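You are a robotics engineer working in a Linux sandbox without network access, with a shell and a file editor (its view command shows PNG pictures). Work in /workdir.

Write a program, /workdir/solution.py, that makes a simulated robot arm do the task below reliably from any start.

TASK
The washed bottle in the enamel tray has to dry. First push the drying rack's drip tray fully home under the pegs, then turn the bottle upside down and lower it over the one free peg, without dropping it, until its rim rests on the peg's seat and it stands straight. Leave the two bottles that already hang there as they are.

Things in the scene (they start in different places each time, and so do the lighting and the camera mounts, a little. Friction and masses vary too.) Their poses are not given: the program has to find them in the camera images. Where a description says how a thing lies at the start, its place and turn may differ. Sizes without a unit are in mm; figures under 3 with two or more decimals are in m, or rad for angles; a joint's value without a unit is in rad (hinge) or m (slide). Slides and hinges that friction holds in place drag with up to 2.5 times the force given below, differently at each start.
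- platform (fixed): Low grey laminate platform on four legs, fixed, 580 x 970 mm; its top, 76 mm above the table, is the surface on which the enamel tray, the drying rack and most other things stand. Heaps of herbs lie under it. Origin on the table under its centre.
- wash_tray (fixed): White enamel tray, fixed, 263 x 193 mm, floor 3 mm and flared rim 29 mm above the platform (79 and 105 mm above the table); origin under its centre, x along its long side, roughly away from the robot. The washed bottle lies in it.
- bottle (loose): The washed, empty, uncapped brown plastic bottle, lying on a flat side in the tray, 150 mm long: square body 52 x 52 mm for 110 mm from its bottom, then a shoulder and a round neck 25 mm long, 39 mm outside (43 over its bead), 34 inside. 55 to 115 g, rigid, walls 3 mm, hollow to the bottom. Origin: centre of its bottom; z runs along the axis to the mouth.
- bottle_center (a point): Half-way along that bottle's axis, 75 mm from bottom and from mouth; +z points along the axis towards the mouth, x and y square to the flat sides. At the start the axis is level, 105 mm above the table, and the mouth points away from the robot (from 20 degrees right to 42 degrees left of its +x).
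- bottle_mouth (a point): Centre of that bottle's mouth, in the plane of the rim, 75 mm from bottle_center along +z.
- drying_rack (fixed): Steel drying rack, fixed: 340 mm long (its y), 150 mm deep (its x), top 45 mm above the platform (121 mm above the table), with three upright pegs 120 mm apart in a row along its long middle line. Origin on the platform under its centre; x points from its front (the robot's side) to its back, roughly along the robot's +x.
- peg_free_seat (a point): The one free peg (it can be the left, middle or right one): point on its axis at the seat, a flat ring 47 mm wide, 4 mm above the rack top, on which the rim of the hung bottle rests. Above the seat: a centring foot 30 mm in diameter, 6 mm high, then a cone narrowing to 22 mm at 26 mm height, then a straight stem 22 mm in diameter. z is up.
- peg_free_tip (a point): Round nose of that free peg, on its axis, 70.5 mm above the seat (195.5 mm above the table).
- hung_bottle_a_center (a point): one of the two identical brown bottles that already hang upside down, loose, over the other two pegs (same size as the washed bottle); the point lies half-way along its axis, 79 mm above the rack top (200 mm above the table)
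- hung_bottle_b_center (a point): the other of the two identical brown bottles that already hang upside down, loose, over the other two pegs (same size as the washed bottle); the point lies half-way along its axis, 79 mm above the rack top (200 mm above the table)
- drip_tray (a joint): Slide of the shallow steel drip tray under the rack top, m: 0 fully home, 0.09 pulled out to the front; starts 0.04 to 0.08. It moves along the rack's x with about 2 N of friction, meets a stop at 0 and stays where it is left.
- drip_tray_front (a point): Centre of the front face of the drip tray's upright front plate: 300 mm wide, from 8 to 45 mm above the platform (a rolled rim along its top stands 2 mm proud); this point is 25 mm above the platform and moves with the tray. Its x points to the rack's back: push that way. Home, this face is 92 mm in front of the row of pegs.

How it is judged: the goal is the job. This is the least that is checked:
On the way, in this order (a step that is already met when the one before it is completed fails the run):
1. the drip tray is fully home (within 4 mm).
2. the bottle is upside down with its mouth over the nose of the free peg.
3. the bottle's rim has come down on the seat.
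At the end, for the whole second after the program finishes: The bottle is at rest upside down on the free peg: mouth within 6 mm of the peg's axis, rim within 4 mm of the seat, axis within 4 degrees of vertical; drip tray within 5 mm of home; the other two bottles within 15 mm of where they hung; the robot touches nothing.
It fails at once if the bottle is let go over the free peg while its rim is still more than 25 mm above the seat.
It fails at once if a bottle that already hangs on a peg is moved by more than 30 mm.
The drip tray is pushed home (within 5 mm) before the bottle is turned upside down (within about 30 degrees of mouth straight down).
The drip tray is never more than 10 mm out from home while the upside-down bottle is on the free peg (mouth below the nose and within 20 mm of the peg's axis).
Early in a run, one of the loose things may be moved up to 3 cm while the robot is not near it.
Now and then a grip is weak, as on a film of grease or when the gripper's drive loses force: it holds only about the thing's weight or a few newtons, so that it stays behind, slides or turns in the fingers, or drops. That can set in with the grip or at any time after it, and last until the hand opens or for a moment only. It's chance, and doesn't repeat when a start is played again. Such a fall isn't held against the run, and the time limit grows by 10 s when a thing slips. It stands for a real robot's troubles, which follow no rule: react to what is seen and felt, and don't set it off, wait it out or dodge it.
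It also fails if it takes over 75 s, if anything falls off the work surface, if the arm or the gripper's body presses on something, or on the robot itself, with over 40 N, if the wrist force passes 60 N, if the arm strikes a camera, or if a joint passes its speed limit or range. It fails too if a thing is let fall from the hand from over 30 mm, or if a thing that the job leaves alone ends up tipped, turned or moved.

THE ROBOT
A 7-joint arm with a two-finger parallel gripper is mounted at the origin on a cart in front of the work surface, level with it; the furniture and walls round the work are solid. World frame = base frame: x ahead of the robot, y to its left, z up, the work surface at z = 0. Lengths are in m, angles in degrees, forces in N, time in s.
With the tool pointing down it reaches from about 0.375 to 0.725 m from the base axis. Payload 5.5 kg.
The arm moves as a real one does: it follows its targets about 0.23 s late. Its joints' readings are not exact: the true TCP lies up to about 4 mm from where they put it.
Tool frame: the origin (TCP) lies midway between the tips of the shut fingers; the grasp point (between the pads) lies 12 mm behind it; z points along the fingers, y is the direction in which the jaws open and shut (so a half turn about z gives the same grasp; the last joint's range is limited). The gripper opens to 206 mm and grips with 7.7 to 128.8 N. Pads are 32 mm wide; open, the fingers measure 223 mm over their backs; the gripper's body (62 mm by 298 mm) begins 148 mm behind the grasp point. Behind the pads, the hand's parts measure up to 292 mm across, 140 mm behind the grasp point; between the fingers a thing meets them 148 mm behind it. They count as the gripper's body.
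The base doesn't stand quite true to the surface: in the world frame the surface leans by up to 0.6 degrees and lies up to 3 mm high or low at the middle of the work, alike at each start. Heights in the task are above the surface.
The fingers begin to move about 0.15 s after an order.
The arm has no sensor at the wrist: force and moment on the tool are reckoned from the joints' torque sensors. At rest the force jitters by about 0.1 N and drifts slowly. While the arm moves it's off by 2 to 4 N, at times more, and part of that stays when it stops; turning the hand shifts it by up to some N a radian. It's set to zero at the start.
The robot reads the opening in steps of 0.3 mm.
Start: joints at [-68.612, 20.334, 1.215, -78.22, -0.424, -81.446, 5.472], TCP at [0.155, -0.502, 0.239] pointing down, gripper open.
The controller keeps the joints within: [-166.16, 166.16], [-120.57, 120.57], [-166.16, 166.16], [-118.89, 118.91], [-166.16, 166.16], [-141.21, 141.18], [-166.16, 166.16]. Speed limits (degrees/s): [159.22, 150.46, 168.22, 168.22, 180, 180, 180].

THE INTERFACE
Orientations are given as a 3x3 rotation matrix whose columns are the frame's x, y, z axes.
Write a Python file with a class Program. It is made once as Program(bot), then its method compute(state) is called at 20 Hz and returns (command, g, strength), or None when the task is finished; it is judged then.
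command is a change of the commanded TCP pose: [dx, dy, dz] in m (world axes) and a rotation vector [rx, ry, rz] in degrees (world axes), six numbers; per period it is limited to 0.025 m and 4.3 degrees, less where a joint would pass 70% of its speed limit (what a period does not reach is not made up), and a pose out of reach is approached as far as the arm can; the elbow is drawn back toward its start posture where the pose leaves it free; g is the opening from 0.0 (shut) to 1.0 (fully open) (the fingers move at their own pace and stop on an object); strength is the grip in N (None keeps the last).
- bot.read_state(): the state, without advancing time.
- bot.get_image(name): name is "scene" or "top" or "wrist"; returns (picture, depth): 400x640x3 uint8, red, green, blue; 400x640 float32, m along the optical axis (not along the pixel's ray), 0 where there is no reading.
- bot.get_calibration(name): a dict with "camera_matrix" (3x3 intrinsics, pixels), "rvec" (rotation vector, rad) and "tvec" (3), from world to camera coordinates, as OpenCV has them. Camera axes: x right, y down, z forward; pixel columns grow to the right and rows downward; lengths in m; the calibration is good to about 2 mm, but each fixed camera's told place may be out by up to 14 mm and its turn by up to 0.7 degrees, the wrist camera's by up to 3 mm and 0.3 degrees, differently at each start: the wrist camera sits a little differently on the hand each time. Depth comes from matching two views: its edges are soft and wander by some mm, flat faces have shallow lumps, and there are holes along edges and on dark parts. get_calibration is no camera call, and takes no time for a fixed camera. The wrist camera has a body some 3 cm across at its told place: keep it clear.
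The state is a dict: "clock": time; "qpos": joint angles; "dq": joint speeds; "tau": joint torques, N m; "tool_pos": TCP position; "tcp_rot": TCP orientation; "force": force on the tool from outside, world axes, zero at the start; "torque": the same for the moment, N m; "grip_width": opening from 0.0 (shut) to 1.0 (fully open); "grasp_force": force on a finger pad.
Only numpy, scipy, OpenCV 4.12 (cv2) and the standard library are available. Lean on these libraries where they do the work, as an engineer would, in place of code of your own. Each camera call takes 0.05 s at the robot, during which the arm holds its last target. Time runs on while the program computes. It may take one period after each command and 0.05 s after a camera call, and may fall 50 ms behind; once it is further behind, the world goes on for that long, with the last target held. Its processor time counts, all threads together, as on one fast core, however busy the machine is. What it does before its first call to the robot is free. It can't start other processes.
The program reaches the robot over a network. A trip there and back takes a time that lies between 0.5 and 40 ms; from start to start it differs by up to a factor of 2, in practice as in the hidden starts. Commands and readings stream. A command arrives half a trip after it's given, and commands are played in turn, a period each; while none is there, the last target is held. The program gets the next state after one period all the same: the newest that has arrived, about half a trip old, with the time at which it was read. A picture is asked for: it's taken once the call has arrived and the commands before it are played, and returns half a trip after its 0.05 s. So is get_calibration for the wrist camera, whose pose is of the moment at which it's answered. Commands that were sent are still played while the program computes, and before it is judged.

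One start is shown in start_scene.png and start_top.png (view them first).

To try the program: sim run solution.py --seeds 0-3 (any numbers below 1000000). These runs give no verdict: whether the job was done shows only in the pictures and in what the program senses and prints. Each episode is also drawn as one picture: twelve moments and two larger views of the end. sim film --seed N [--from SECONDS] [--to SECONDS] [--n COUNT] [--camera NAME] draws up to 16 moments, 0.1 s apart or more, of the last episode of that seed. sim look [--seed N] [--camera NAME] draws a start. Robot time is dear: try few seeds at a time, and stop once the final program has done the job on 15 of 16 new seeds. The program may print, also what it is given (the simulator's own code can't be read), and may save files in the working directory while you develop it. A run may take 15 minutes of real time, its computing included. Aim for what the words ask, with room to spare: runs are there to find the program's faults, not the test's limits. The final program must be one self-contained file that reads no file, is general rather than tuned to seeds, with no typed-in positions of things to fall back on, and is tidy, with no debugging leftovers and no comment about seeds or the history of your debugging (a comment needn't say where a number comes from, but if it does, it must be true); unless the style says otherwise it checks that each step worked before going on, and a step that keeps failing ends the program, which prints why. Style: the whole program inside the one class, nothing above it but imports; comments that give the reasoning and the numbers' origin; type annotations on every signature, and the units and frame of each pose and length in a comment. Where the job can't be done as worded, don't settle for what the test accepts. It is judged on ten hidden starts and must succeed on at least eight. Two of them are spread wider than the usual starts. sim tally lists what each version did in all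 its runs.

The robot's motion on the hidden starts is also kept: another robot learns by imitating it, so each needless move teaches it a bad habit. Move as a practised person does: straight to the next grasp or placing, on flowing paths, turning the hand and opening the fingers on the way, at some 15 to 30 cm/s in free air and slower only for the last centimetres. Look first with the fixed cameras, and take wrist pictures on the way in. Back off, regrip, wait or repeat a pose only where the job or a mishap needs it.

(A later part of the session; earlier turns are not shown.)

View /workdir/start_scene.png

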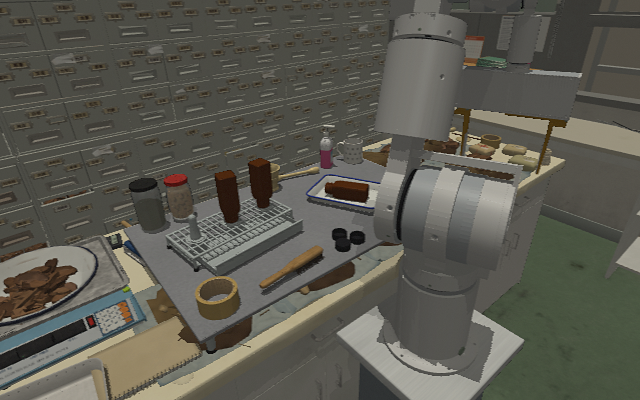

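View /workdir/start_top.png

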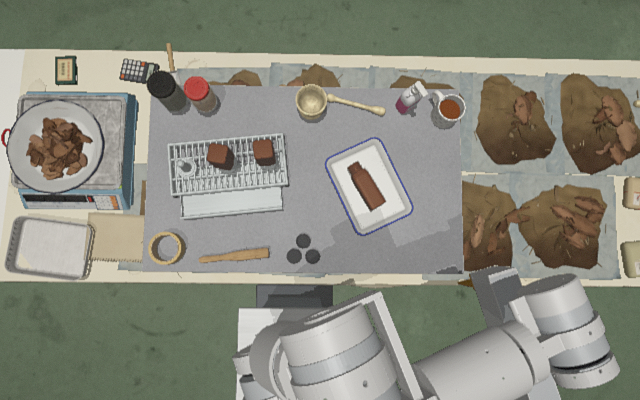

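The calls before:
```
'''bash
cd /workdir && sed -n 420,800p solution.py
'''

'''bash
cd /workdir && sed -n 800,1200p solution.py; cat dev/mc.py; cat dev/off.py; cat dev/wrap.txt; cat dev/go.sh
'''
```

```text
        for place in (None, lookout, self.start):
            if place is not None:
                self._go(self._route(self.target, place, 0.1 * self.UP, 0.1 * self.UP))
                yield from self._finish()
            yield from self._wait(3)
            for name in ("wrist", "top"):
                view = self._look(name)
                try:
                    self.bottle = self._find_bottle(view)
                    if not self._is_hung(self.bottle):
                        self._head_for(self.bottle, view)
                    return
                except self.Mishap as mishap:
                    reason = str(mishap)
        raise self.Mishap(reason)

    # ------------------------------------------------------------------ the rack and the bottle

    def _seat(self) -> np.ndarray:
        """Centre of the free peg's seat (m, world)."""
        return (self.rack @ [0, self.free * self.PITCH, self.SEAT, 1])[:3]

    def _neighbours(self) -> np.ndarray:
        """Points round the two hung bottles (m, world), on the 35 mm circle through their corners."""
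        angle, height, peg = np.meshgrid(np.radians(np.arange(0, 360, 20)), np.linspace(0.045, self.LENGTH, 4),
                                         [peg for peg in (-1, 0, 1) if peg != self.free])
        local = np.stack([0.035 * np.cos(angle), 0.035 * np.sin(angle) + peg * self.PITCH, self.SEAT + height], axis=-1)
        return local.reshape(-1, 3) @ self.rack[:3, :3].T + self.rack[:3, 3]

    def _mouth(self, bottle: np.ndarray) -> np.ndarray:
        """Centre of the mouth (m), in the frame that the bottle's pose is given in."""
        return bottle[:3, 3] + self.LENGTH / 2 * bottle[:3, 2]

    @staticmethod
    def _lean(bottle: np.ndarray) -> float:
        """Angle (rad) between the bottle (pose, world) and mouth straight down."""
        return float(np.arccos(np.clip(-bottle[2, 2], -1, 1)))

    def _is_hung(self, bottle: np.ndarray) -> bool:
        """Whether the bottle (pose, world) stands on the free seat, as well as a picture can tell."""
        offset = self._mouth(bottle) - self._seat()
        return np.hypot(*offset[:2]) < 0.012 and offset[2] < 0.005 and self._lean(bottle) < np.radians(4)

    def _pushing_pose(self, face: float) -> np.ndarray:
        """Hand pose (world) that touches the tray's face where that is at x = face (m, rack frame)."""
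        # The tips are 24 mm up, mid-plate, and meet the rim that stands 2 mm proud. Close to the
        # base the hand leans outward until the wrist is 478 mm from the shoulder: at about 450 mm
        # the elbow would be at its limit.
        for lean in np.radians(np.arange(15)):
            turn = Rotation.from_euler("y", lean).as_matrix() * [1, -1, -1]
            pose = self.rack @ self._pose(turn, [face - self.PAD - 0.002 - 0.02 * lean, 0, 0.024])
            if self._posture(pose)[1] > 0.478:
                break
        return pose

    def _hanging_pose(self, heading: Any, height: float, held: Optional[np.ndarray] = None) -> np.ndarray:
        """Hand pose(s) (world) with the bottle upside down, its rim height (m) above the seat."""
        turn = Rotation.from_rotvec(np.multiply.outer(heading, self.UP)).as_matrix() * [-1, 1, -1]
        centre = self._seat() + (height + self.LENGTH / 2) * self.UP
        bottle = self._pose(turn, np.broadcast_to(centre, turn.shape[:-1]))
        return bottle @ np.linalg.inv(self.held if held is None else held)

    # ------------------------------------------------------------------ planning

    def _grip_pose(self, tilt: float, along: float, depth: float) -> np.ndarray:
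        """The bottle's pose in the hand frame for a grasp from its +x side.

        The fingers lean towards the mouth by tilt (rad), cross the bottle at z = along (m, its
        frame) and reach past its axis by depth (m) with their lowest corner.
        """
        c, s = np.cos(tilt), np.sin(tilt)
        tip = self.PAD * abs(s) - depth
        return np.linalg.inv(self._pose([[s, 0, -c], [0, 1, 0], [c, 0, s]], [tip, 0, along + (0.006 - tip) * s / c]))

    def _choose_grasp(self, bottle: np.ndarray, view: View) -> Plan:
        """Picks a grasp of the bottle (pose, world) that lets it be hung, or else laid back in the tray."""
        # Whatever lies close by; 5 mm are added because depth rounds off thin rims.
        close = view.points[view.solid & (np.abs(view.points[..., 0] - bottle[0, 3]) < 0.12)
                            & (np.abs(view.points[..., 1] - bottle[1, 3]) < 0.12)]
        close = close[(np.abs(close[:, 2] - self.rack[2, 3] - 0.043) < 0.028)
                      & (self._bottle_gap(self._local(bottle, close)) > 0.017)]
        peg = self._seat() + np.linspace(0, self.PEG, 8)[:, None] * self.UP
        obstacles = np.r_[self._thin(close, 0.007) + 0.005 * self.UP, self.clutter, self._neighbours(), peg]
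        quarters = self._pose(Rotation.from_euler("z", [0, 90, 180, 270], degrees=True).as_matrix(), np.zeros((4, 3)))
        sides = [side for side in bottle @ quarters if side[2, 0] > -0.3 and abs(side[2, 1]) < 0.72]
        # 13 mm past the axis leaves 13 mm to the floor; at the axis the tips stay above the tray's rim.
        depths = (0.013, 0.005, -0.002)
        for depth in depths:
            # The centre of mass lies a little towards the bottom; a grip further that way
            # lifts the hand over the neighbours, a steeper tilt does too.
            helds = np.array([self._grip_pose(tilt, along, depth) for along in (-0.010, -0.030, -0.050)
                              for tilt in np.radians(np.arange(0, 46, 5))])
            for side in sides:
                grasps = side @ np.linalg.inv(helds)
                fine, joints = self._reachable(self._end(), grasps, obstacles)
                rows = [row[good] for row, good in zip(np.arange(len(helds)).reshape(3, -1), fine.reshape(3, -1))]
                picks = np.unique([row[[0, len(row) // 2, -1]] for row in rows if len(row)])
                if not len(picks):
                    continue
                try:
                    index, heading = self._choose_heading(grasps[picks], joints[picks], helds[picks])
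                except self.Mishap:
                    continue
                return self.Plan(side, helds[picks[index]], heading)
        for depth in depths:
            helds = np.array([flip @ self._grip_pose(tilt, -0.005, depth) for flip in quarters[::2]
                              for tilt in np.radians([0, 15, -15, 30, -30, -45])])
            laid = self.bed @ np.linalg.inv(helds)
            for side in sides:
                grasps = side @ np.linalg.inv(helds)
                fine = self._reachable(self._end(), grasps, obstacles)[0] & self._reachable(self._end(), laid, self.clutter)[0]
                if fine.any():
                    steepest = np.argmin(np.where(fine, grasps[:, 2, 2] + laid[:, 2, 2], np.inf))
                    return self.Plan(side, helds[steepest], None)
        raise self.Mishap("there is no free grasp of the bottle within reach")

    def _reachable(self, start: np.ndarray, grasps: np.ndarray, obstacles: np.ndarray) -> tuple[np.ndarray, np.ndarray]:
        """Which grasps (hand poses, world) are free of obstacles (m, world) and in reach; and their joints."""
        befores = self._backed(grasps)
        path = np.concatenate([self._swing(start, befores, 0.10 * self.UP, -0.15 * grasps[:, :3, 2], 9), grasps[None]])
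        joints = self._predict(np.radians(self.state["qpos"]), path, 7)
        # 3 degrees are kept in hand for the correction by the wrist camera.
        slack = self._slack(joints)
        fine = (slack[1:].min(0) > 0) & (slack[-2:].min(0) > np.radians(3))
        for poses in (grasps, befores):
            if fine.any():
                fine[fine] = self._hand_clearance(poses[fine], self.OPEN, obstacles) > 0.004
        return fine, joints[-1]

    def _backed(self, grasps: np.ndarray) -> np.ndarray:
        """Hand pose(s) (world) 6 cm before a grasp. From there it runs along the fingers, the bottle in sight."""
        return self._pose(grasps[..., :3, :3], grasps[..., :3, 3] - 0.06 * grasps[..., :3, 2])

    def _choose_heading(self, starts: np.ndarray, joints: np.ndarray, helds: np.ndarray) -> tuple[int, float]:
        """Of several grips (hand poses, joints, held poses) picks the best one and its heading."""
        # Pointing straight out from the base, a near-level hand would put the wrist closer to
        # the shoulder than the elbow can fold: it has to come in from the left or the right.
        seat = self._seat()
        headings = np.arctan2(seat[1], seat[0]) + np.radians(np.r_[-75:-33:3, 26:63:3])
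        which, heading = (grid.ravel() for grid in np.meshgrid(np.arange(len(helds)), headings))
        ends = self._hanging_pose(heading, 0, helds[which])
        room = self._hand_clearance(ends, self.WIDTH, self._neighbours())
        # The clutter is only known to a centimetre or two, so it gets a wider berth.
        berth = self._hand_clearance(ends, self.WIDTH, self.clutter[np.linalg.norm(self.clutter - seat, axis=1) < 0.55])
        keep = (room > 0.004) & (berth > 0.02) & (ends[:, 2, 2] < 0.05)
        if not keep.any():
            raise self.Mishap("the hand has no room at the peg with this grip")
        which, heading, ends, room, berth = which[keep], heading[keep], ends[keep], room[keep], berth[keep]
        descent = np.array([self._hanging_pose(heading, height, helds[which]) for height in (0.11, 0.08, 0.04, 0)])
        path = np.concatenate([self._swing(starts[which], descent[0], 0.2 * self.UP, 0.2 * self.UP, 9), descent[1:]])
        angles = self._predict(joints[which], path, 9)
        slack = self._slack(angles[1:]).min(0)
        if slack.max() <= 0:
            raise self.Mishap("the arm cannot turn the bottle over the peg with this grip")
        # The cost is in seconds: the way's duration, and penalties for less than 30 mm to the
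        # neighbours, 50 mm to the clutter or 6 degrees to a joint's limit, for a hand less than
        # 25 degrees above level, and for a grip far from the centre of mass, about which a weak
        # grip lets the bottle swing.
        lever = np.abs(np.linalg.inv(helds)[which, 2, 3] + 0.02 * ends[:, 2, 2])
        shortfall = np.maximum(1 - np.array([room / 0.03, berth / 0.05, slack / np.radians(6)]), 0)
        cost = (self._durations(path, angles, self.FAST).sum(0) + [4, 4, 1.5] @ shortfall ** 2
                + 3 * np.maximum(ends[:, 2, 2] + np.sin(np.radians(25)), 0) + 30 * lever)
        best = np.argmin(np.where(slack > 0, cost, np.inf))
        self.note("plan", np.array([room[best], berth[best], np.degrees(slack[best]), lever[best], np.degrees(np.arcsin(-ends[best, 2, 2])), np.degrees(heading[best]), self.free]))
        return int(which[best]), float(heading[best])

    def _route(self, start: np.ndarray, end: np.ndarray, leave: np.ndarray, arrive: np.ndarray) -> Leg:
        """The lowest arc between two hand poses (world) that passes things by 3 cm, or as its ends do.

        It sets out along leave and comes in from arrive (m, world), less so on a short way.
        """
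        scale = np.clip(np.linalg.norm((end - start)[:2, 3]) / 0.25, 0.2, 1)
        groups = (self._neighbours(), self.clutter[self.clutter[:, 2] > self.rack[2, 3] + 0.06])
        for rise in np.arange(0, 0.33, 0.04):
            bends = (scale * leave + rise * self.UP, scale * arrive + rise * self.UP)
            poses = self._swing(start, end, *bends, 18)
            gaps = [self._hand_clearance(poses, self._width(), points) for points in groups]
            if self.held is not None:
                gaps += [self._clearance(poses @ self.held, self.BODY, points) for points in groups]
            if all(gap.min() > min(0.03, gap[0] - 0.003, gap[-1] - 0.003) for gap in gaps):
                break
        self.note("rise", rise)
        return self._swing(start, end, *bends, 36), self.FAST

    def _hand_clearance(self, poses: np.ndarray, opening: float, points: np.ndarray) -> np.ndarray:
        """Least distance (m) from the hand at each pose to the points (world), for an opening (m)."""
        # Centres and half sizes (m, hand frame), from the description and from depth pictures.
        boxes = np.array([[[0, opening / 2 + 0.005, -0.072], [self.PAD, 0.005, 0.072]],  # fingers
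                          [[0, 0, -0.152], [0.028, opening / 2 + 0.043, 0.009]],  # their brackets
                          [[0, 0, -0.220], [0.031, 0.149, 0.060]],  # gripper's body
                          [[0.067, 0, -0.257], [0.02, 0.025, 0.02]],  # camera
                          [[0, 0, -0.470], [0.075, 0.145, 0.055]]])  # wrist
        return self._clearance(poses, boxes, points)

    def _clearance(self, poses: np.ndarray, boxes: np.ndarray, points: np.ndarray) -> np.ndarray:
        """Least distance (m) from boxes, mirrored in y and carried at each pose, to points or platform."""
        local = (poses[:, :3, :3].transpose(0, 2, 1) @ (points.T - poses[:, :3, 3:])).astype(np.float32)
        local[:, 1] = np.abs(local[:, 1])
        squares = [(np.maximum(np.abs(local - centre[:, None]) - half[:, None], 0) ** 2).sum(1).min(1, initial=1)
                   for centre, half in boxes.astype(np.float32)]
        upward = poses[:, 2, :3]
        lowest = poses[:, 2, 3:] + (upward * [1, 0, 1]) @ boxes[:, 0].T - np.abs(upward) @ (boxes[:, 1] + boxes[:, 0] * [0, 1, 0]).T
        return np.minimum(np.sqrt(np.min(squares, axis=0)), lowest.min(1) - self.rack[2, 3])

    # ------------------------------------------------------------------ seeing

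    def _look(self, name: str) -> View:
        """Takes a picture; the hand may be moving."""
        before, hand = self.state["clock"], self._hand()
        picture, depth = self.bot.get_image(name)
        self.state = self.bot.read_state()
        # The call lasts a period, and the picture is from its beginning.
        share = 1 - self.PERIOD / max(self.state["clock"] - before, self.PERIOD)
        return self._view(name, picture, depth, self._blend(hand, self._hand(), np.array([share]))[0])

    def _view(self, name: str, picture: np.ndarray, depth: np.ndarray, hand: np.ndarray) -> View:
        """Turns a picture, taken with the hand at this pose (world), into a View."""
        camera = hand @ self.mounts[name] if name == "wrist" else self.mounts[name]
        depth = np.where(depth > 0, depth, np.float32(np.nan))
        points = cv2.transform(self.rays[name] * depth[..., None], camera[:3])
        # The bottles' hue measured 9 to 14 (of 180) in light and in shade, the fingers' 20. Glare
        # took their saturation down to 100 (of 255); the grey platform stays well below 58.
        hsv = cv2.cvtColor(cv2.GaussianBlur(picture, (3, 3), 0.6), cv2.COLOR_RGB2HSV)
        brown = cv2.morphologyEx(cv2.inRange(hsv, (4, 58, 8), (15, 255, 255)), cv2.MORPH_CLOSE, np.ones((3, 3)))
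        solid = depth < cv2.erode(np.where(depth > 0, depth, np.float32(9)), np.ones((13, 13))) + 0.04
        return self.View(brown > 0, solid, depth, points, camera, self.matrices[name], hand)

    def _survey(self) -> None:
        """Finds platform, rack, free peg, drip tray, bottle and clutter with the top camera."""
        view = self._look("top")
        # The platform is the main plane in reach; making it level takes out the camera's tilt and height.
        points = view.points[::4, ::4].reshape(-1, 3)
        points = points[(np.abs(points[:, 2] - self.PLATFORM) < 0.035) & (np.hypot(*points[:, :2].T) < 0.8)]
        design = np.c_[points[:, :2], np.ones(len(points))]
        heights = points[:, 2] - np.median(points[:, 2])
        for band in (0.012, 0.008, 0.005, 0.004):
            plane = np.linalg.lstsq(design[np.abs(heights) < band], points[np.abs(heights) < band, 2], rcond=None)[0]
            heights = points[:, 2] - design @ plane
        centre = points[np.abs(heights) < band].mean(0)
        turn = Rotation.align_vectors(self.UP, [-plane[0], -plane[1], 1])[0].as_matrix()
        correction = self._pose(turn, [*centre[:2], self.PLATFORM] - turn @ centre)
        self.mounts["top"] = correction @ self.mounts["top"]
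        view = view._replace(points=cv2.transform(view.points, correction[:3]), camera=self.mounts["top"])
        heights = view.points[..., 2] - self.PLATFORM
        level = cv2.morphologyEx(np.uint8(np.abs(heights) < 0.006), cv2.MORPH_OPEN, np.ones((3, 3)))
        self.bounds = np.percentile(view.points[self._blobs(level, 0, 1)[0]][:, :2], [0.5, 99.5], axis=0)

        # The hung bottles are the brownest two patches of their height that are one or two pitches apart.
        patches = self._blobs((np.abs(heights - self.SEAT - self.LENGTH) < 0.014) & self._on_platform(view.points), 100, 6)
        patches = [patches[i] for i in np.argsort([-view.brown[patch].mean() for patch in patches])]
        tops = [np.percentile(view.points[patch][:, :2], [5, 95], axis=0).mean(0) for patch in patches]
        pairs = [(a, b) if a[1] < b[1] else (b, a) for i, a in enumerate(tops) for b in tops[:i]
                 if min(abs(np.linalg.norm(b - a) - pitches * self.PITCH) for pitches in (1, 2)) < 0.02]
        if not pairs:
            raise self.Mishap("the two hung bottles were not found")
        right, left = pairs[0]
        row, middle = (left - right) / np.linalg.norm(left - right), (left + right) / 2
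        if np.linalg.norm(left - right) < 1.5 * self.PITCH:  # the free peg is on the side where the rack goes on
            raised = view.points[np.abs(heights - 0.07) < 0.05][:, :2]
            counts = [np.sum(np.linalg.norm(raised - middle - side * 1.5 * self.PITCH * row, axis=1) < 0.04)
                      for side in (-1, 1)]
            self.free = 1 if counts[1] > counts[0] else -1
        self.rack = self._pose([[row[1], row[0], 0], [-row[0], row[1], 0], [0, 0, 1]],
                               [*(middle + self.free * self.PITCH / 2 * row), self.PLATFORM])
        # From so far away the thin plate reads lower than its 45 mm.
        self.front = self._fit_ridge(view, -self.HOME - 0.105, -self.HOME - 0.01, 0.023)[0] - self.RIM
        self.bed = self.bottle = self._find_bottle(view)

        # Clutter: what stands 35 to 215 mm high, except the arm, the bottle and what is on the rack.
        points = view.points[::2, ::2].reshape(-1, 3)
        points = points[(np.abs(points[:, 2] - self.PLATFORM - 0.125) < 0.09)
                        & (np.abs(np.hypot(*points[:, :2].T) - 0.6) < 0.35)]
        on_rack = (np.abs(self._local(self.rack, points)[:, :2]) < [0.06, 0.18]).all(1)
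        keep = (~(on_rack & (points[:, 2] > self._seat()[2])) & (self._bottle_gap(self._local(self.bed, points)) > 0.02)
                & (np.linalg.norm(points - view.hand[:3, 3], axis=1) > 0.15))
        self.clutter = self._thin(points[keep], 0.018); self.note("bounds", self.bounds.ravel())

    def _on_platform(self, points: np.ndarray) -> np.ndarray:
        """Which points (m, world) are over the platform or within 3 cm of its edge."""
        return (np.abs(points[..., :2] - self.bounds.mean(0)) < np.ptp(self.bounds, axis=0) / 2 + 0.03).all(-1)

    def _fit_ridge(self, view: View, first: float, last: float, height: float = 0.036) -> tuple[float, float]:
        """The crest that runs along the rack between x = first and last, above a height (m, rack frame).

        Returns its x (m) in the middle of the rack and its turn (rad) against the rack's y.
        """
        points = self._local(self.rack, view.points[np.abs(view.points[..., 2] - self.rack[2, 3] - height - 0.01) < 0.01])
        points = points[(points[:, 0] > first) & (points[:, 0] < last) & (np.abs(points[:, 1]) < 0.135)]
        # Depth scatters stray points behind every edge, so go by where they are densest.
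        counts, edges = np.histogram(points[:, 0], np.arange(first, last, 0.001))
        points = points[np.abs(points[:, 0] - edges[ndimage.gaussian_filter1d(1.0 * counts, 3).argmax()]) < 0.008]
        strips = np.floor(points[:, 1] / 0.015)
        crest = np.array([np.median(points[strips == strip], axis=0)
                          for strip in np.unique(strips) if np.sum(strips == strip) > 2])
        if len(crest) < 6:
            raise self.Mishap("the front of the rack was not seen")
        slope, place = stats.siegelslopes(crest[:, 0], crest[:, 1])
        return float(place), -float(np.arctan(slope))

    def _measure_tray(self, view: View) -> None:
        """Corrects the rack's height, turn and distance, and the tray's face, by a wrist picture."""
        points = self._local(self.rack, view.points[::3, ::3].reshape(-1, 3))
        floor = points[(points[:, 0] < self.front - 0.02) & (np.abs(points[:, 2]) < 0.015), 2]
        if len(floor) > 50:
            self._shift_scene(np.median(floor) * self.UP)
        plate, turn = self._fit_ridge(view, self.front - 0.035, min(self.front + 0.035, -self.HOME + 0.008))
        self.note("tray", self.front, plate, np.degrees(turn), len(floor))
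        self.rack = self.rack @ self._pose(Rotation.from_euler("z", turn).as_matrix(), np.zeros(3))
        expected = plate - self.RIM - self.front - self.BAR
        bar = self._fit_ridge(view, max(expected - 0.02, plate + 0.008), expected + 0.02)[0]
        self._shift_scene((bar + self.BAR) * self.rack[:3, 0])
        self.front = plate - self.RIM - bar - self.BAR
        self.note("depth", bar + self.BAR, self.front)

    def _measure_peg(self, view: View) -> np.ndarray:
        """Fits the free peg to a wrist picture and moves the scene to match; returns by how much (m, world)."""
        seat = self._seat()
        points = view.points[~view.brown & (np.abs(view.points[..., 2] - seat[2] - 0.048) < 0.028)] - seat
        points = points[np.hypot(*points[:, :2].T) < 0.04]
        if len(points) < 100:
            raise self.Mishap("the free peg was not seen")
        points = points[::len(points) // 400 + 1]

        def gaps(shift: np.ndarray) -> np.ndarray:
            """Distances (m) to the peg moved by shift (m, world); its height is loosely tied down."""
            x, y, z = (points - shift).T
            radius = np.interp(z, [0.006, 0.026], [0.015, 0.011])
            return np.r_[np.sqrt(x * x + y * y + np.maximum(z - self.PEG + 0.011, 0) ** 2) - radius, 0.1 * shift[2]]

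        sight = seat - view.camera[:3, 3]  # only the near side is seen, so the axis lies behind the points
        guess = (np.median(points, axis=0) + 0.008 * sight / np.linalg.norm(sight)) * [1, 1, 0]
        fit = optimize.least_squares(gaps, guess, loss="cauchy", f_scale=0.001, x_scale=0.01, max_nfev=12)
        self.note("peg", len(points), fit.x, np.mean(np.abs(fit.fun) < 0.002))
        if np.mean(np.abs(fit.fun) < 0.002) < 0.5:
            raise self.Mishap("what was seen at the free peg does not look like it")
        self._shift_scene(fit.x)
        return fit.x

    def _shift_scene(self, shift: np.ndarray) -> None:
        """Moves all that the top camera told by the error (m, world) that the wrist camera found."""
        self.rack, self.bed = self._moved(self.rack, shift), self._moved(self.bed, shift)
        self.mounts["top"] = self._moved(self.mounts["top"], shift)
        self.clutter = self.clutter + shift

    def _find_bottle(self, view: View) -> np.ndarray:
        """The washed bottle's pose (world), wherever and however it lies or stands."""
        mask = view.brown.copy()
        local = self._local(self.rack, view.points[mask])
        hung = np.min([np.hypot(local[:, 0], local[:, 1] - peg * self.PITCH) for peg in (-1, 0, 1) if peg != self.free], axis=0)
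        mask[mask] = (np.abs(local[:, 2] - 0.11) < 0.10) & (hung > 0.048) & self._on_platform(view.points[mask])
        for blob in self._blobs(mask, 200, 4):
            bottle, share = self._best_fit(view, [blob], self._guesses(view.points[blob].astype(float)), 1.0)
            self.note("find", bottle[:3, 3], bottle[:3, 2], bottle[:3, 0], share, self._is_shown(view, bottle))
            if share > 0.7 and self._is_shown(view, bottle):
                return self._levelled(view, bottle)
        raise self.Mishap("the bottle was not found")

    def _guesses(self, points: np.ndarray) -> list[np.ndarray]:
        """Bottle poses (world) that might explain a brown patch's points (m, world)."""
        centre = points.mean(0)
        axis = np.linalg.svd(points - centre, full_matrices=False)[2][0]
        first, last = np.percentile((points - centre) @ axis, [1, 99])
        guesses = []
        top = np.percentile(points[:, 2], 95)
        if top > self.rack[2, 3] + 0.135:  # it may be standing
            place, _, angle = cv2.minAreaRect(points[points[:, 2] > top - 0.015, :2].astype(np.float32))
            turn = Rotation.from_euler("z", angle, degrees=True).as_matrix()
            guesses += [self._pose(turn * [sign, 1, sign], [*place, top - self.LENGTH / 2]) for sign in (-1, 1)]
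        if abs(axis[2]) < 0.95:
            across = np.cross(axis, self.UP) / np.hypot(*axis[:2])
            upper = np.cross(across, axis)
            # Where part of it is hidden, either end of the patch may be the true one.
            places = [(first + last) / 2] if last - first > 0.125 else [first + self.LENGTH / 2, last - self.LENGTH / 2]
            guesses += [self._pose(np.c_[upper, sign * across, sign * axis], centre + place * axis - 0.021 * upper)
                        for place in places for sign in (1, -1)]
        return guesses or [self.bottle]

    def _is_shown(self, view: View, bottle: np.ndarray) -> bool:
        """Whether a bottle (pose, world) looks brown all along its axis, wherever it is not hidden."""
        axis = self._local(view.camera, bottle[:3, 3] + np.linspace(-0.066, 0.066, 15)[:, None] * bottle[:3, 2])
        column, row, _ = np.round(axis @ view.matrix.T / axis[:, 2:]).astype(int).T
```

```text
        column, row, _ = np.round(axis @ view.matrix.T / axis[:, 2:]).astype(int).T
        inside = (column >= 0) & (column < 640) & (row >= 0) & (row < 400)
        pixels = row[inside], column[inside]
        brown, hidden = view.brown[pixels], view.depth[pixels] < axis[inside, 2] - 0.06
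        return brown.sum() >= 7 and np.sum(~brown & ~hidden) <= 1

    def _levelled(self, view: View, bottle: np.ndarray) -> np.ndarray:
        """The pose (world) made exactly level if it is so as far as the view can tell: it lies on a flat side."""
        doubt = np.radians(1 + 7 * self._distance(view.camera, bottle))  # the top camera was up to 6 degrees off
        if abs(bottle[2, 2]) > np.sin(doubt) or np.abs(bottle[2, :2]).max() < np.cos(np.radians(25)):
            return bottle
        axis = bottle[:3, 2] * [1, 1, 0] / np.hypot(*bottle[:2, 2])
        return self._pose(np.c_[self.UP, np.cross(axis, self.UP), axis], bottle[:3, 3])

    def _near(self, view: View, bottle: np.ndarray, reach: float) -> np.ndarray:
        """Mask of the brown pixels within reach (m) of the bottle (pose, world)."""
        mask = view.brown.copy()
        mask[mask] = self._bottle_gap(self._local(bottle, view.points[mask])) < reach
        return mask

    def _see_held(self, view: View) -> bool:
        """Measures the bottle in the hand anew, and tells whether it has slipped."""
        # It can only be between the planes of the pads, and can slide there or turn about their normal.
        mask = view.brown & view.solid
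        local = self._local(view.hand, view.points[mask])
        mask[mask] = (np.abs(local[:, 1]) < self.WIDTH / 2 + 0.008) & (np.linalg.norm(local, axis=1) < self.LENGTH)
        blobs = self._blobs(mask, 1000, 1)
        swings = Rotation.from_euler("y", [0, 30, -30, 60, -60, 90, -90, 130, -130, 180], degrees=True).as_matrix()
        guesses = view.hand @ self._pose(swings, np.zeros((len(swings), 3))) @ self.held
        bottle, best = self._best_fit(view, blobs, guesses, 0.82, (0, 1, 2, 4))
        if best < 0.7:
            raise self.Mishap("the bottle is no longer seen between the fingers")
        before, self.held, self.bottle = self.held, np.linalg.inv(view.hand) @ bottle, bottle
        self.note("held", self.held[:3, 3] - before[:3, 3], np.degrees(self._angle(before, self.held)), best, self.state["grasp_force"])
        # Pictures of a firm grip differ by up to about 3 mm and 2 degrees.
        return self._distance(before, self.held) > 0.007 or self._angle(before, self.held) > np.radians(5)

    def _best_fit(self, view: View, masks: list[np.ndarray], guesses: Any, enough: float,
                  loose: tuple[int, ...] = (0, 1, 2, 3, 4, 5)) -> tuple[np.ndarray, float]:
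        """Runs _fit_bottle on the first mask from guess after guess (poses, world) until a share is enough."""
        best = self.bottle, 0.0
        for guess in guesses if masks else ():
            fit = self._fit_bottle(view, masks[0], guess, loose)
            best = fit if fit[1] > best[1] else best
            if best[1] > enough:
                break
        return best

    def _fit_bottle(self, view: View, mask: np.ndarray, guess: np.ndarray,
                    loose: tuple[int, ...] = (0, 1, 2, 3, 4, 5)) -> tuple[np.ndarray, float]:
        """Fits the bottle's shape to the depth and the outline of the masked pixels.

        loose lists which of its own x, y, z shifts and x, y, z turns may change. Returns the
        pose (world) and the share of the measurements that agree with it, depth and outline alike.
        """
        left, top, width, height = cv2.boundingRect(mask.astype(np.uint8))
        left, top = max(left - 12, 0), max(top - 12, 0)
        crop = np.s_[top:top + height + 24, left:left + width + 24]
        own, brown, depth = mask[crop].astype(np.uint8), view.brown[crop].astype(np.uint8), view.depth[crop]
        square, window, far = np.ones((3, 3)), np.ones((15, 15)), np.float32(9)
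        # Depth is soft at edges, so the surface comes from well inside the patch...
        inner = cv2.erode(cv2.morphologyEx(own, cv2.MORPH_CLOSE, square), square, iterations=3) & own
        surface = view.points[crop][inner > 0]
        if len(surface) < 40:
            return guess, 0.0
        surface = surface[::len(surface) // 220 + 1].astype(float)
        # ...and the outline from colour, but only where what lies beside it is further away.
        beside = cv2.erode(np.where(cv2.dilate(brown, square, iterations=4) > 0, far, np.nan_to_num(depth, nan=far)), window)
        outline = ((cv2.dilate(brown, cv2.getStructuringElement(cv2.MORPH_CROSS, (3, 3))) > brown)
                   & (cv2.dilate(own, square, iterations=4) > 0)
                   & (beside < far) & (beside > cv2.erode(np.where(own > 0, depth, far), window) + 0.003))
        row, column = np.nonzero(outline)
        pixels = np.c_[column + left, row + top, np.ones(len(row))][::len(row) // 130 + 1]
        rays = pixels @ np.linalg.inv(view.matrix).T @ view.camera[:3, :3].T
        rays /= np.linalg.norm(rays, axis=1, keepdims=True)
        eye, pose = view.camera[:3, 3], guess
        # Scatter (m) at this range: depth's grows with its square, the outline's with the pixels' size.
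        away = self._distance(view.camera, guess)
        noise = np.r_[np.full(len(surface), 0.0014 + 0.002 * away ** 2), np.full(len(rays), 0.0007 + 0.0008 * away)]
        spread = np.eye(6)[list(loose)] * [1, 1, 1, 20, 20, 20]  # turns count as shifts at 5 cm

        def gaps(step: np.ndarray) -> np.ndarray:
            """The points' distances from the bottle moved by step (m), in units of scatter; and a slight pull to stay."""
            move = step @ spread
            return np.r_[self._bottle_gap((points - move[:3]) @ cv2.Rodrigues(move[3:])[0]) / noise, 150 * step]

        for loss, scale in (("soft_l1", 10), ("soft_l1", 3), ("soft_l1", 1), ("cauchy", 1)):
            # A ray of the outline must graze the bottle where it comes closest to it.
            ranges = np.full(len(rays), self._distance(view.camera, pose))
            for spacing in (0.01, 0.0012):
                tried = ranges[:, None] + spacing * np.arange(-8, 9)
                closest = self._bottle_gap(self._local(pose, eye + rays[:, None] * tried[..., None])).argmin(1)
                ranges = tried[np.arange(len(rays)), closest]
            points = self._local(pose, np.r_[surface, eye + rays * ranges[:, None]])
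            fit = optimize.least_squares(gaps, np.zeros(len(loose)), loss=loss, f_scale=scale, x_scale=0.003 * scale, max_nfev=3)
            move = fit.x @ spread
            pose = pose @ self._pose(cv2.Rodrigues(move[3:])[0], move[:3])
        # Glare or blur moves the whole outline in or out by a pixel, which is no disagreement.
        parts = [part for part in np.split(fit.fun[:len(points)], [len(surface)]) if len(part)]
        errors = [part - np.clip(np.median(part), -1.5, 1.5) for part in parts]
        return pose, float(np.mean([np.exp(-(error / 2) ** 2).mean() for error in errors]))

    def _bottle_gap(self, points: np.ndarray) -> np.ndarray:
        """Signed distance (m) of points (m, bottle frame) from the bottle's outside."""
        # A square with round corners that becomes the round neck between 110 and 125 mm from
        # the bottom. The corners' 7 mm and the shoulder's curve are read off wrist pictures.
        along, stations = points[..., 2] + self.LENGTH / 2, [0.110, 0.118, 0.125]
        half = np.interp(along, stations, [0.026, 0.024, 0.020])
        corner = np.interp(along, stations, [0.007, 0.014, 0.020])
        x, y = np.abs(points[..., 0]) - half + corner, np.abs(points[..., 1]) - half + corner
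        side = np.hypot(np.maximum(x, 0), np.maximum(y, 0)) + np.minimum(np.maximum(x, y), 0) - corner
        end = np.abs(points[..., 2]) - self.LENGTH / 2
        return np.hypot(np.maximum(side, 0), np.maximum(end, 0)) + np.minimum(np.maximum(side, end), 0)

    @staticmethod
    def _blobs(mask: np.ndarray, least: int, count: int) -> list[np.ndarray]:
        """Masks of the count largest connected patches that have at least so many pixels."""
        _, labels, info, _ = cv2.connectedComponentsWithStats(mask.astype(np.uint8))
        areas = info[1:, cv2.CC_STAT_AREA]
        return [labels == i + 1 for i in np.argsort(-areas)[:count] if areas[i] >= least]

    @staticmethod
    def _thin(points: np.ndarray, cell: float) -> np.ndarray:
        """One of the points (m) from each cube of this size (m)."""
        return points[np.unique(np.round(points / cell) @ [1e6, 1e3, 1], return_index=True)[1]]

    # ------------------------------------------------------------------ moving

    def _step(self) -> Command:
        """This period's command: the next queued pose, or the last one again. Watches for trouble."""
        if self.held is not None and self._width() < 0.02:  # less than any part of the bottle
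            self.bottle, self.held = self._hand() @ self.held, None
            raise self.Mishap("the bottle has slid out of the fingers")
        if len(self.queue) > 1 and np.linalg.norm(self._bump()) > 35:
            self._halt(-self._bump() / np.linalg.norm(self._bump()))
            self.forces.extend([self.state["force"]] * 10)
            raise self.Mishap("the hand ran into something")
        pose = self.queue[0] if len(self.queue) else self.target
        self.queue = self.queue[1:]
        shift = pose[:3, 3] - self.target[:3, 3]
        turn = Rotation.from_matrix(pose[:3, :3] @ self.target[:3, :3].T).as_rotvec(degrees=True)
        share = 1 / max(1, np.linalg.norm(shift) / 0.0245, np.linalg.norm(turn) / 4.25)  # a period's limits
        self.target = self._blend(self.target, pose, np.array([share]))[0]
        return share * np.r_[shift, turn], self.opening / self.STROKE, self.GRIP

    def _wait(self, periods: int) -> Steps:
        """Goes on for so many periods."""
        for _ in range(periods):
            yield self._step()

    def _finish(self) -> Steps:
        """Goes on to the end of the queue."""
        while len(self.queue):
            yield self._step()

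    def _settle(self) -> Steps:
        """Lets the arm catch up; if it has not, the controller cut commands short, so start from where it is."""
        yield from self._wait(6)
        if self._distance(self.target, self._hand()) > 0.008 or self._angle(self.target, self._hand()) > np.radians(2):
            yield from self._wait(4)
            if self._distance(self.target, self._hand()) > 0.006 or self._angle(self.target, self._hand()) > np.radians(2):
                self.target = self._hand()

    def _open(self) -> Steps:
        """Waits for the jaws to reach the commanded opening."""
        for _ in range(20):
            if self._width() > self.opening - 0.003:
                return
            yield self._step()
        raise self.Mishap("the fingers did not open")

    def _halt(self, pressing: Optional[np.ndarray] = None) -> None:
        """Drops the queue. After a contact it also takes back the target's lead along pressing (unit, world)."""
        self.queue = self.queue[:0]
        if pressing is not None:
            lead = max((self.target[:3, 3] - self.state["tool_pos"]) @ pressing, 0)
            self.queue = self._moved(self.target, -lead * pressing)[None]

    def _bump(self) -> np.ndarray:
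        """Rise of the force (N, world) over that of a moment ago; its zero wanders by 10 N and more."""
        return self.forces[-1] - np.median(list(self.forces)[:7], axis=0)

    def _end(self) -> np.ndarray:
        """The hand pose (world) at the end of the queue."""
        return self.queue[-1] if len(self.queue) else self.target

    def _overlay(self, track: np.ndarray, delay: int) -> None:
        """Adds a motion (hand poses from the queue's end on, world) to the queue, after delay periods."""
        end = self._end()
        ticks = np.arange(max(delay + len(track), len(self.queue)))
        old = np.concatenate([self.queue, end[None]])[np.minimum(ticks, len(self.queue))]
        new = np.concatenate([end[None], track])[np.clip(ticks + 1 - delay, 0, len(track))]
        self.queue = self._pose(new[:, :3, :3] @ end[:3, :3].T @ old[:, :3, :3],
                                old[:, :3, 3] + new[:, :3, 3] - end[:3, 3])

    def _amend(self, goal: np.ndarray, periods: int) -> None:
        """Bends the queued motion over the next periods so that it ends at the goal (hand pose, world)."""
        periods = max(periods, int(self._distance(goal, self._end()) / 0.004))
        share = np.arange(1, periods + 1) / periods
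        self._overlay(self._blend(self._end(), goal, share ** 2 * (3 - 2 * share)), 0)

    def _go(self, *legs: Leg) -> None:
        """Queues legs as one flowing motion that takes over as the present one slows down."""
        path = np.concatenate([legs[0][0][:1]] + [poses[1:] for poses, _ in legs])
        speeds = np.concatenate([np.full(len(poses) - 1, speed) for poses, speed in legs])
        whole = np.concatenate([self.target[None], self.queue[::5], path])
        joints = self._predict(np.radians(self.state["qpos"]), whole[:, None], 1.5)[-len(path):, 0]
        self.note("go", np.degrees(self._slack(joints).min()))
        if self._slack(joints).min() < min(self._slack(joints[0]), 0) - np.radians(4):
            raise self.Mishap("the way leads out of the arm's range")
        times = np.r_[0, np.cumsum(self._durations(path, joints, speeds))]
        quaternions = Rotation.from_matrix(path[:, :3, :3]).as_quat()
        quaternions[1:] *= np.cumprod(np.sign(np.sum(quaternions[1:] * quaternions[:-1], axis=1)))[:, None]
        # Averaging over half a second rounds the corners and eases the start and the stop.
        window = np.hanning(13)
        ticks = np.arange(-4, times[-1] / self.PERIOD + 6) * self.PERIOD
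        samples = np.array([np.interp(ticks, times, column) for column in np.c_[path[:, :3, 3], quaternions].T]).T
        samples = ndimage.convolve1d(samples, window / window.sum(), axis=0, mode="nearest")
        self._overlay(self._pose(Rotation.from_quat(samples[:, 3:]).as_matrix(), samples[:, :3]), max(len(self.queue) - 10, 0))

    def _durations(self, path: np.ndarray, joints: np.ndarray, speed: Any) -> np.ndarray:
        """Time (s) for each stretch of a path (hand poses and joint angles) at this speed (m/s)."""
        return np.max([np.linalg.norm(np.diff(path[..., :3, 3], axis=0), axis=-1) / speed,
                       self._angle(path[:-1], path[1:]) / self.TURN,
                       (np.abs(np.diff(joints, axis=0)) / self.RATES).max(-1)], axis=0)

    def _line(self, start: np.ndarray, end: np.ndarray, speed: float) -> Leg:
        """A straight leg between two hand poses (world) at this speed (m/s)."""
        return self._blend(start, end, np.linspace(0, 1, 4)), speed

    def _swing(self, start: np.ndarray, end: np.ndarray, leave: Any, arrive: Any, count: int) -> np.ndarray:
        """Poses on a Bezier arc between hand poses (world), with handles leave and arrive (m, world).

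        The hand turns evenly in the numbers of _posture. That keeps the wrist at a distance from
        the shoulder that the elbow allows, which the shortest turn would not.
        """
        start, end = np.broadcast_arrays(start, end)
        u = np.linspace(0, 1, count).reshape(-1, *[1] * (start.ndim - 1))
        a, b = start[..., :3, 3], end[..., :3, 3]
        place = (1 - u) ** 3 * a + 3 * u * (1 - u) ** 2 * (a + leave) + 3 * u * u * (1 - u) * (b + arrive) + u ** 3 * b
        radius = np.linalg.norm(place[..., :2], axis=-1, keepdims=True)  # go round the base, not past it
        place[..., :2] *= np.maximum(1, np.minimum(np.minimum(radius[0], radius[-1]), 0.45) / radius)
        first, last = self._posture(start), self._posture(end)
        angles = first + u * u * (3 - 2 * u) * (last - first)
        # A wrist that swings sideways folds the elbow further, so give it 2 cm more per rad midway.
        span = angles[..., 1] + 0.02 * np.sin(np.pi * u[..., 0]) * np.abs(last - first)[..., 0]
        frame, reach = self._sight(place)
        tool = self.LINKS[6, 2]
        angles[..., 1] = np.arccos(np.clip((reach ** 2 + tool ** 2 - span ** 2) / (2 * reach * tool), -1, 1))
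        turns = Rotation.from_euler("ZYZ", angles.reshape(-1, 3)).as_matrix().reshape(frame.shape)
        return self._pose(frame @ turns * [-1, -1, 1], place)

    def _sight(self, place: np.ndarray) -> tuple[np.ndarray, np.ndarray]:
        """Frame with z from the shoulder to a place (m, world) and y level; and that distance (m)."""
        ahead = place - self.LINKS[0, 2] * self.UP
        reach = np.linalg.norm(ahead, axis=-1)
        ahead = ahead / reach[..., None]
        left = np.cross(self.UP, ahead)
        left /= np.linalg.norm(left, axis=-1, keepdims=True)
        return np.stack([np.cross(left, ahead), left, ahead], axis=-1), reach

    def _posture(self, poses: np.ndarray) -> np.ndarray:
        """For hand poses (world): the wrist's swing about the line from shoulder to TCP (rad),
        its distance from the shoulder (m), and the hand's roll (rad)."""
        frame = self._sight(poses[..., :3, 3])[0]
        turns = np.swapaxes(frame, -1, -2) @ poses[..., :3, :3] * [-1, -1, 1]
        angles = Rotation.from_matrix(turns.reshape(-1, 3, 3)).as_euler("ZYZ").reshape(frame.shape[:-1])
        wrist = poses[..., :3, 3] - self.LINKS[6, 2] * poses[..., :3, 2]
        angles[..., 1] = np.linalg.norm(wrist - self.LINKS[0, 2] * self.UP, axis=-1)
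        return angles

    def _predict(self, joints: np.ndarray, path: np.ndarray, periods: float) -> np.ndarray:
        """The joint angles (rad) that the controller will take along several paths at once.

        path holds hand poses (world) by step and by path, so many periods apart; joints is where they start.
        """
        joints = np.broadcast_to(joints, (path.shape[1], 7))
        result = []
        for step, poses in enumerate(np.concatenate([path, path[-1:], path[-1:]])):  # two more to converge
            turns = Rotation.from_rotvec((joints[..., None] * self.AXES).reshape(-1, 3)).as_matrix().reshape(-1, 7, 3, 3)
            for i in range(1, 7):
                turns[:, i] = turns[:, i - 1] @ turns[:, i]
            axes = (turns @ self.AXES[..., None])[..., 0]
            levers = np.cumsum((turns @ self.LINKS[..., None])[:, ::-1, :, 0], axis=1)[:, ::-1]  # joint to TCP
            jacobian = np.concatenate([np.cross(axes, levers), axes], axis=2).transpose(0, 2, 1)
            left = poses[:, :3, :3] @ (turns[:, 6] * [-1, -1, 1]).transpose(0, 2, 1)
            error = np.c_[poses[:, :3, 3] - levers[:, 0], Rotation.from_matrix(left).as_rotvec()]
            pull = (0 < step < len(path)) * periods * self.ELBOW_PULL * (self.rest - joints)
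            gram = jacobian @ jacobian.transpose(0, 2, 1) + 1e-4 * np.eye(6)
            move = jacobian.transpose(0, 2, 1) @ np.linalg.solve(gram, error[..., None] - jacobian @ pull[..., None])
            joints = joints + pull + move[..., 0]
            result.append(joints)
        return np.array(result[:len(path) - 1] + result[-1:])

    def _slack(self, joints: np.ndarray) -> np.ndarray:
        """Least angle (rad) left to a joint's range, or to an elbow bent by only 20 degrees."""
        return np.minimum((self.RANGES - np.abs(joints)).min(-1), -joints[..., 3] - np.radians(20))

    # ------------------------------------------------------------------ poses

    def _hand(self) -> np.ndarray:
        """The hand's pose (world) as last read."""
        return self._pose(self.state["tcp_rot"], self.state["tool_pos"])

    def _width(self) -> float:
        """The opening (m) as last read."""
        return self.state["grip_width"] * self.STROKE

    @staticmethod
    def _pose(turn: Any, place: Any) -> np.ndarray:
        """Pose(s) from rotation matrices and positions (m)."""
        pose = np.zeros(np.shape(place)[:-1] + (4, 4))
        pose[..., :3, :3], pose[..., :3, 3], pose[..., 3, 3] = turn, place, 1
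        return pose

    def _moved(self, pose: np.ndarray, shift: np.ndarray) -> np.ndarray:
        """The pose moved by shift (m, world)."""
        return self._pose(pose[:3, :3], pose[:3, 3] + shift)

    def _blend(self, start: np.ndarray, end: np.ndarray, shares: np.ndarray) -> np.ndarray:
        """Poses at these shares of the straight way between two poses."""
        first = Rotation.from_matrix(start[:3, :3])
        turn = (Rotation.from_matrix(end[:3, :3]) * first.inv()).as_rotvec()
        return self._pose((Rotation.from_rotvec(shares[:, None] * turn) * first).as_matrix(),
                          start[:3, 3] + shares[:, None] * (end[:3, 3] - start[:3, 3]))

    @staticmethod
    def _distance(a: np.ndarray, b: np.ndarray) -> float:
        """Distance (m) between two poses."""
        return float(np.linalg.norm(a[:3, 3] - b[:3, 3]))

    @staticmethod
    def _angle(a: np.ndarray, b: np.ndarray) -> Any:
        """Angle(s) (rad) between poses."""
        return np.arccos(np.clip((np.sum(a[..., :3, :3] * b[..., :3, :3], axis=(-1, -2)) - 1) / 2, -1, 1))

    @staticmethod
    def _local(pose: np.ndarray, points: np.ndarray) -> np.ndarray:
        """Points (m, world) in the pose's frame."""
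        return (points - pose[:3, 3]) @ pose[:3, :3]
from off import *
from scipy.spatial.transform import Rotation as Rot
N={}
Program.note=lambda s,*a:N.__setitem__(a[0],a[1])
op=Program._predict
def pr(s,j,path,per):
    r=op(s,j,path,per)
    if path.shape[1]==1 and per==1.5:N['J']=r[:,0]
    return r
Program._predict=pr
rng=np.random.default_rng(int(sys.argv[2]));W=float(sys.argv[3])
def U(a,b):return (a+b)/2+W*(b-a)/2*rng.uniform(-1,1)
p=Program(Bot(caps[0]));p._survey();st0=p.state;T0=p.target;v=p._look('top');v=v._replace(solid=v.solid&False)
L=p._local(p.rack,p.clutter);cl=p.clutter[~((np.abs(L[:,0]+.04)<.16)&(np.abs(L[:,1])<.22)&(p.clutter[:,2]<.135))&~((p.clutter[:,1]<-.03)&(p.clutter[:,0]<.7))]
res=[]
for k in range(int(sys.argv[1])):
    p.state,p.target,p.clutter,p.held=st0,T0,cl,None;p.queue=p.queue[:0]
    yaw=U(-13,13);p.rack=p._pose(Rot.from_euler('z',yaw,degrees=True).as_matrix(),[U(.56,.63),U(.08,.24),.076]);p.free=k%3-1;p.front=-.092-U(.04,.08)
    by=np.radians(U(-20,45));p.bed=b=p._levelled(v,p._pose(Rot.from_euler('z',by).as_matrix()@np.array([[0,0,1],[0,-1,0],[1,0,0.]]),[U(.42,.56),U(-.38,-.16),.105]))
    ready=p._pushing_pose(p.front-.018);above=p._moved(ready,.05*p.UP);p._go(p._route(p.target,above,.04*p.UP,.16*p.UP),p._line(above,ready,.15));s0=N['go']
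    teleport(p,p._moved(p._pushing_pose(-.11),.08*p.UP))
    tag=f'{p.free:2d} {p.rack[:2,3].round(2)} {yaw:.0f} {b[:2,3].round(2)} {np.degrees(by):.0f} push {s0:.1f}'
    try:p._head_for(b,v)
    except p.Mishap as m:print(tag,m);continue
    if p.plan.heading is None:print(tag,'relay');continue
    s1=N['go'];teleport(p,p._end());p.held=p.plan.held;p.state['grip_width']=.052/.206
    try:p._go_over_peg(p.plan.heading,.03)
    except p.Mishap:print(tag,'CARRY',N['plan'].round(3),N['rise'],N['go'],np.degrees(N['J'][p._slack(N['J']).argmin()]).round(),p._slack(N['J']).argmin());continue
    Q=p.queue;nb=p._neighbours();g=(p._hand_clearance(Q,.052,nb).min(),p._clearance(Q@p.held,p.BODY,nb).min(),p._hand_clearance(Q[15:],.052,cl).min(),p._clearance((Q@p.held)[15:],p.BODY,cl).min())
    r=np.r_[N['plan'][:5],s0,s1,N['go'],N['rise'],len(Q)*.05,g];res.append(r)
    if r[0]<.008 or min(s0,s1,N['go'])<0 or N["rise"]>.26 or min(g[2:])<.015:print(tag,r.round(3))
print('room berth slack lever tilt s0 s1 s2 rise T gaps');print(np.percentile(res,[0,5,50,95,100],axis=0).round(3))
import sys,time;sys.path.insert(0,'/workdir')
from u import *
from solution import Program
Program.note=lambda s,*a:print('   ',*a)
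np.set_printoptions(precision=4,suppress=True,linewidth=170)
class Bot:
    def __init__(s,d):s.d=d
    def read_state(s):return s.d['state']
    def get_image(s,n):return s.d[n][:2]
    def get_calibration(s,n):return s.d[n][2]
caps=[pickle.load(open(f,'rb')) for f in sorted(glob.glob('/workdir/data/cap*'))]
def teleport(p,T):
    q=p._predict(np.radians(p.state['qpos']),p._swing(p.target,T,0,0,36)[:,None],3)[-1,0]
    p.state=dict(p.state,qpos=np.degrees(q),tool_pos=T[:3,3],tcp_rot=T[:3,:3]);p.target=T;p.queue=p.queue[:0];p.bot.d=dict(p.bot.d,state=p.state);return q
if __name__=='__main__':
  for d in caps:
    p=Program(Bot(d));t=time.process_time();p._survey();t1=time.process_time()
    print('rack',p.rack[:3,3],p.rack[:2,0],'front',p.front,len(p.clutter),t1-t)
    teleport(p,p._pushing_pose(p.front-.018))
    t=time.process_time();v=p._look('top');b=p._find_bottle(v);t1=time.process_time();p._head_for(b,v);print(t1-t,time.process_time()-t1)
    teleport(p,p._end());p.held=p.plan.held
    t=time.process_time();p._go_over_peg(p.plan.heading,.03);print(len(p.queue)*.05,time.process_time()-t)


import pickle, time
_Base = Program
class Program(_Base):
    def __init__(s, bot):
        s.log=[]; s.shots=[]; s.name='/workdir/data/run_%d.pkl'%(time.time_ns()//1000%10**11); print(s.name)
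        super().__init__(bot)
    def note(s,*a): print('%.2f'%s.state['clock'],*[round(float(x),4) if isinstance(x,(float,np.floating)) else x for x in a])
    def _view(s, name, picture, depth, hand):
        s.shots.append((name, picture, depth, hand, s.state, s.log[-1][0] if s.log else None))
        return super()._view(name, picture, depth, hand)
    def compute(s, st):
        t=time.process_time()
        try: c=super().compute(st)
        except Exception:
            import traceback; traceback.print_exc(); print(traceback.format_exc()); c=None
        s.log.append((st, s.target.copy(), s.opening, time.process_time()-t))
        if c is None: pickle.dump(dict(log=s.log, shots=s.shots, mounts=s.mounts, seat=s._seat(), free=s.free, rack=s.rack, cal={n:s.bot.get_calibration(n) for n in('top','wrist')}), open(s.name,'wb'))
        return c
np.set_printoptions(precision=4, suppress=True, linewidth=170)
#!/bin/bash
cd /workdir; cat solution.py dev/wrap.txt $2 > dev/dbg.py; sim run dev/dbg.py --seeds $1
```

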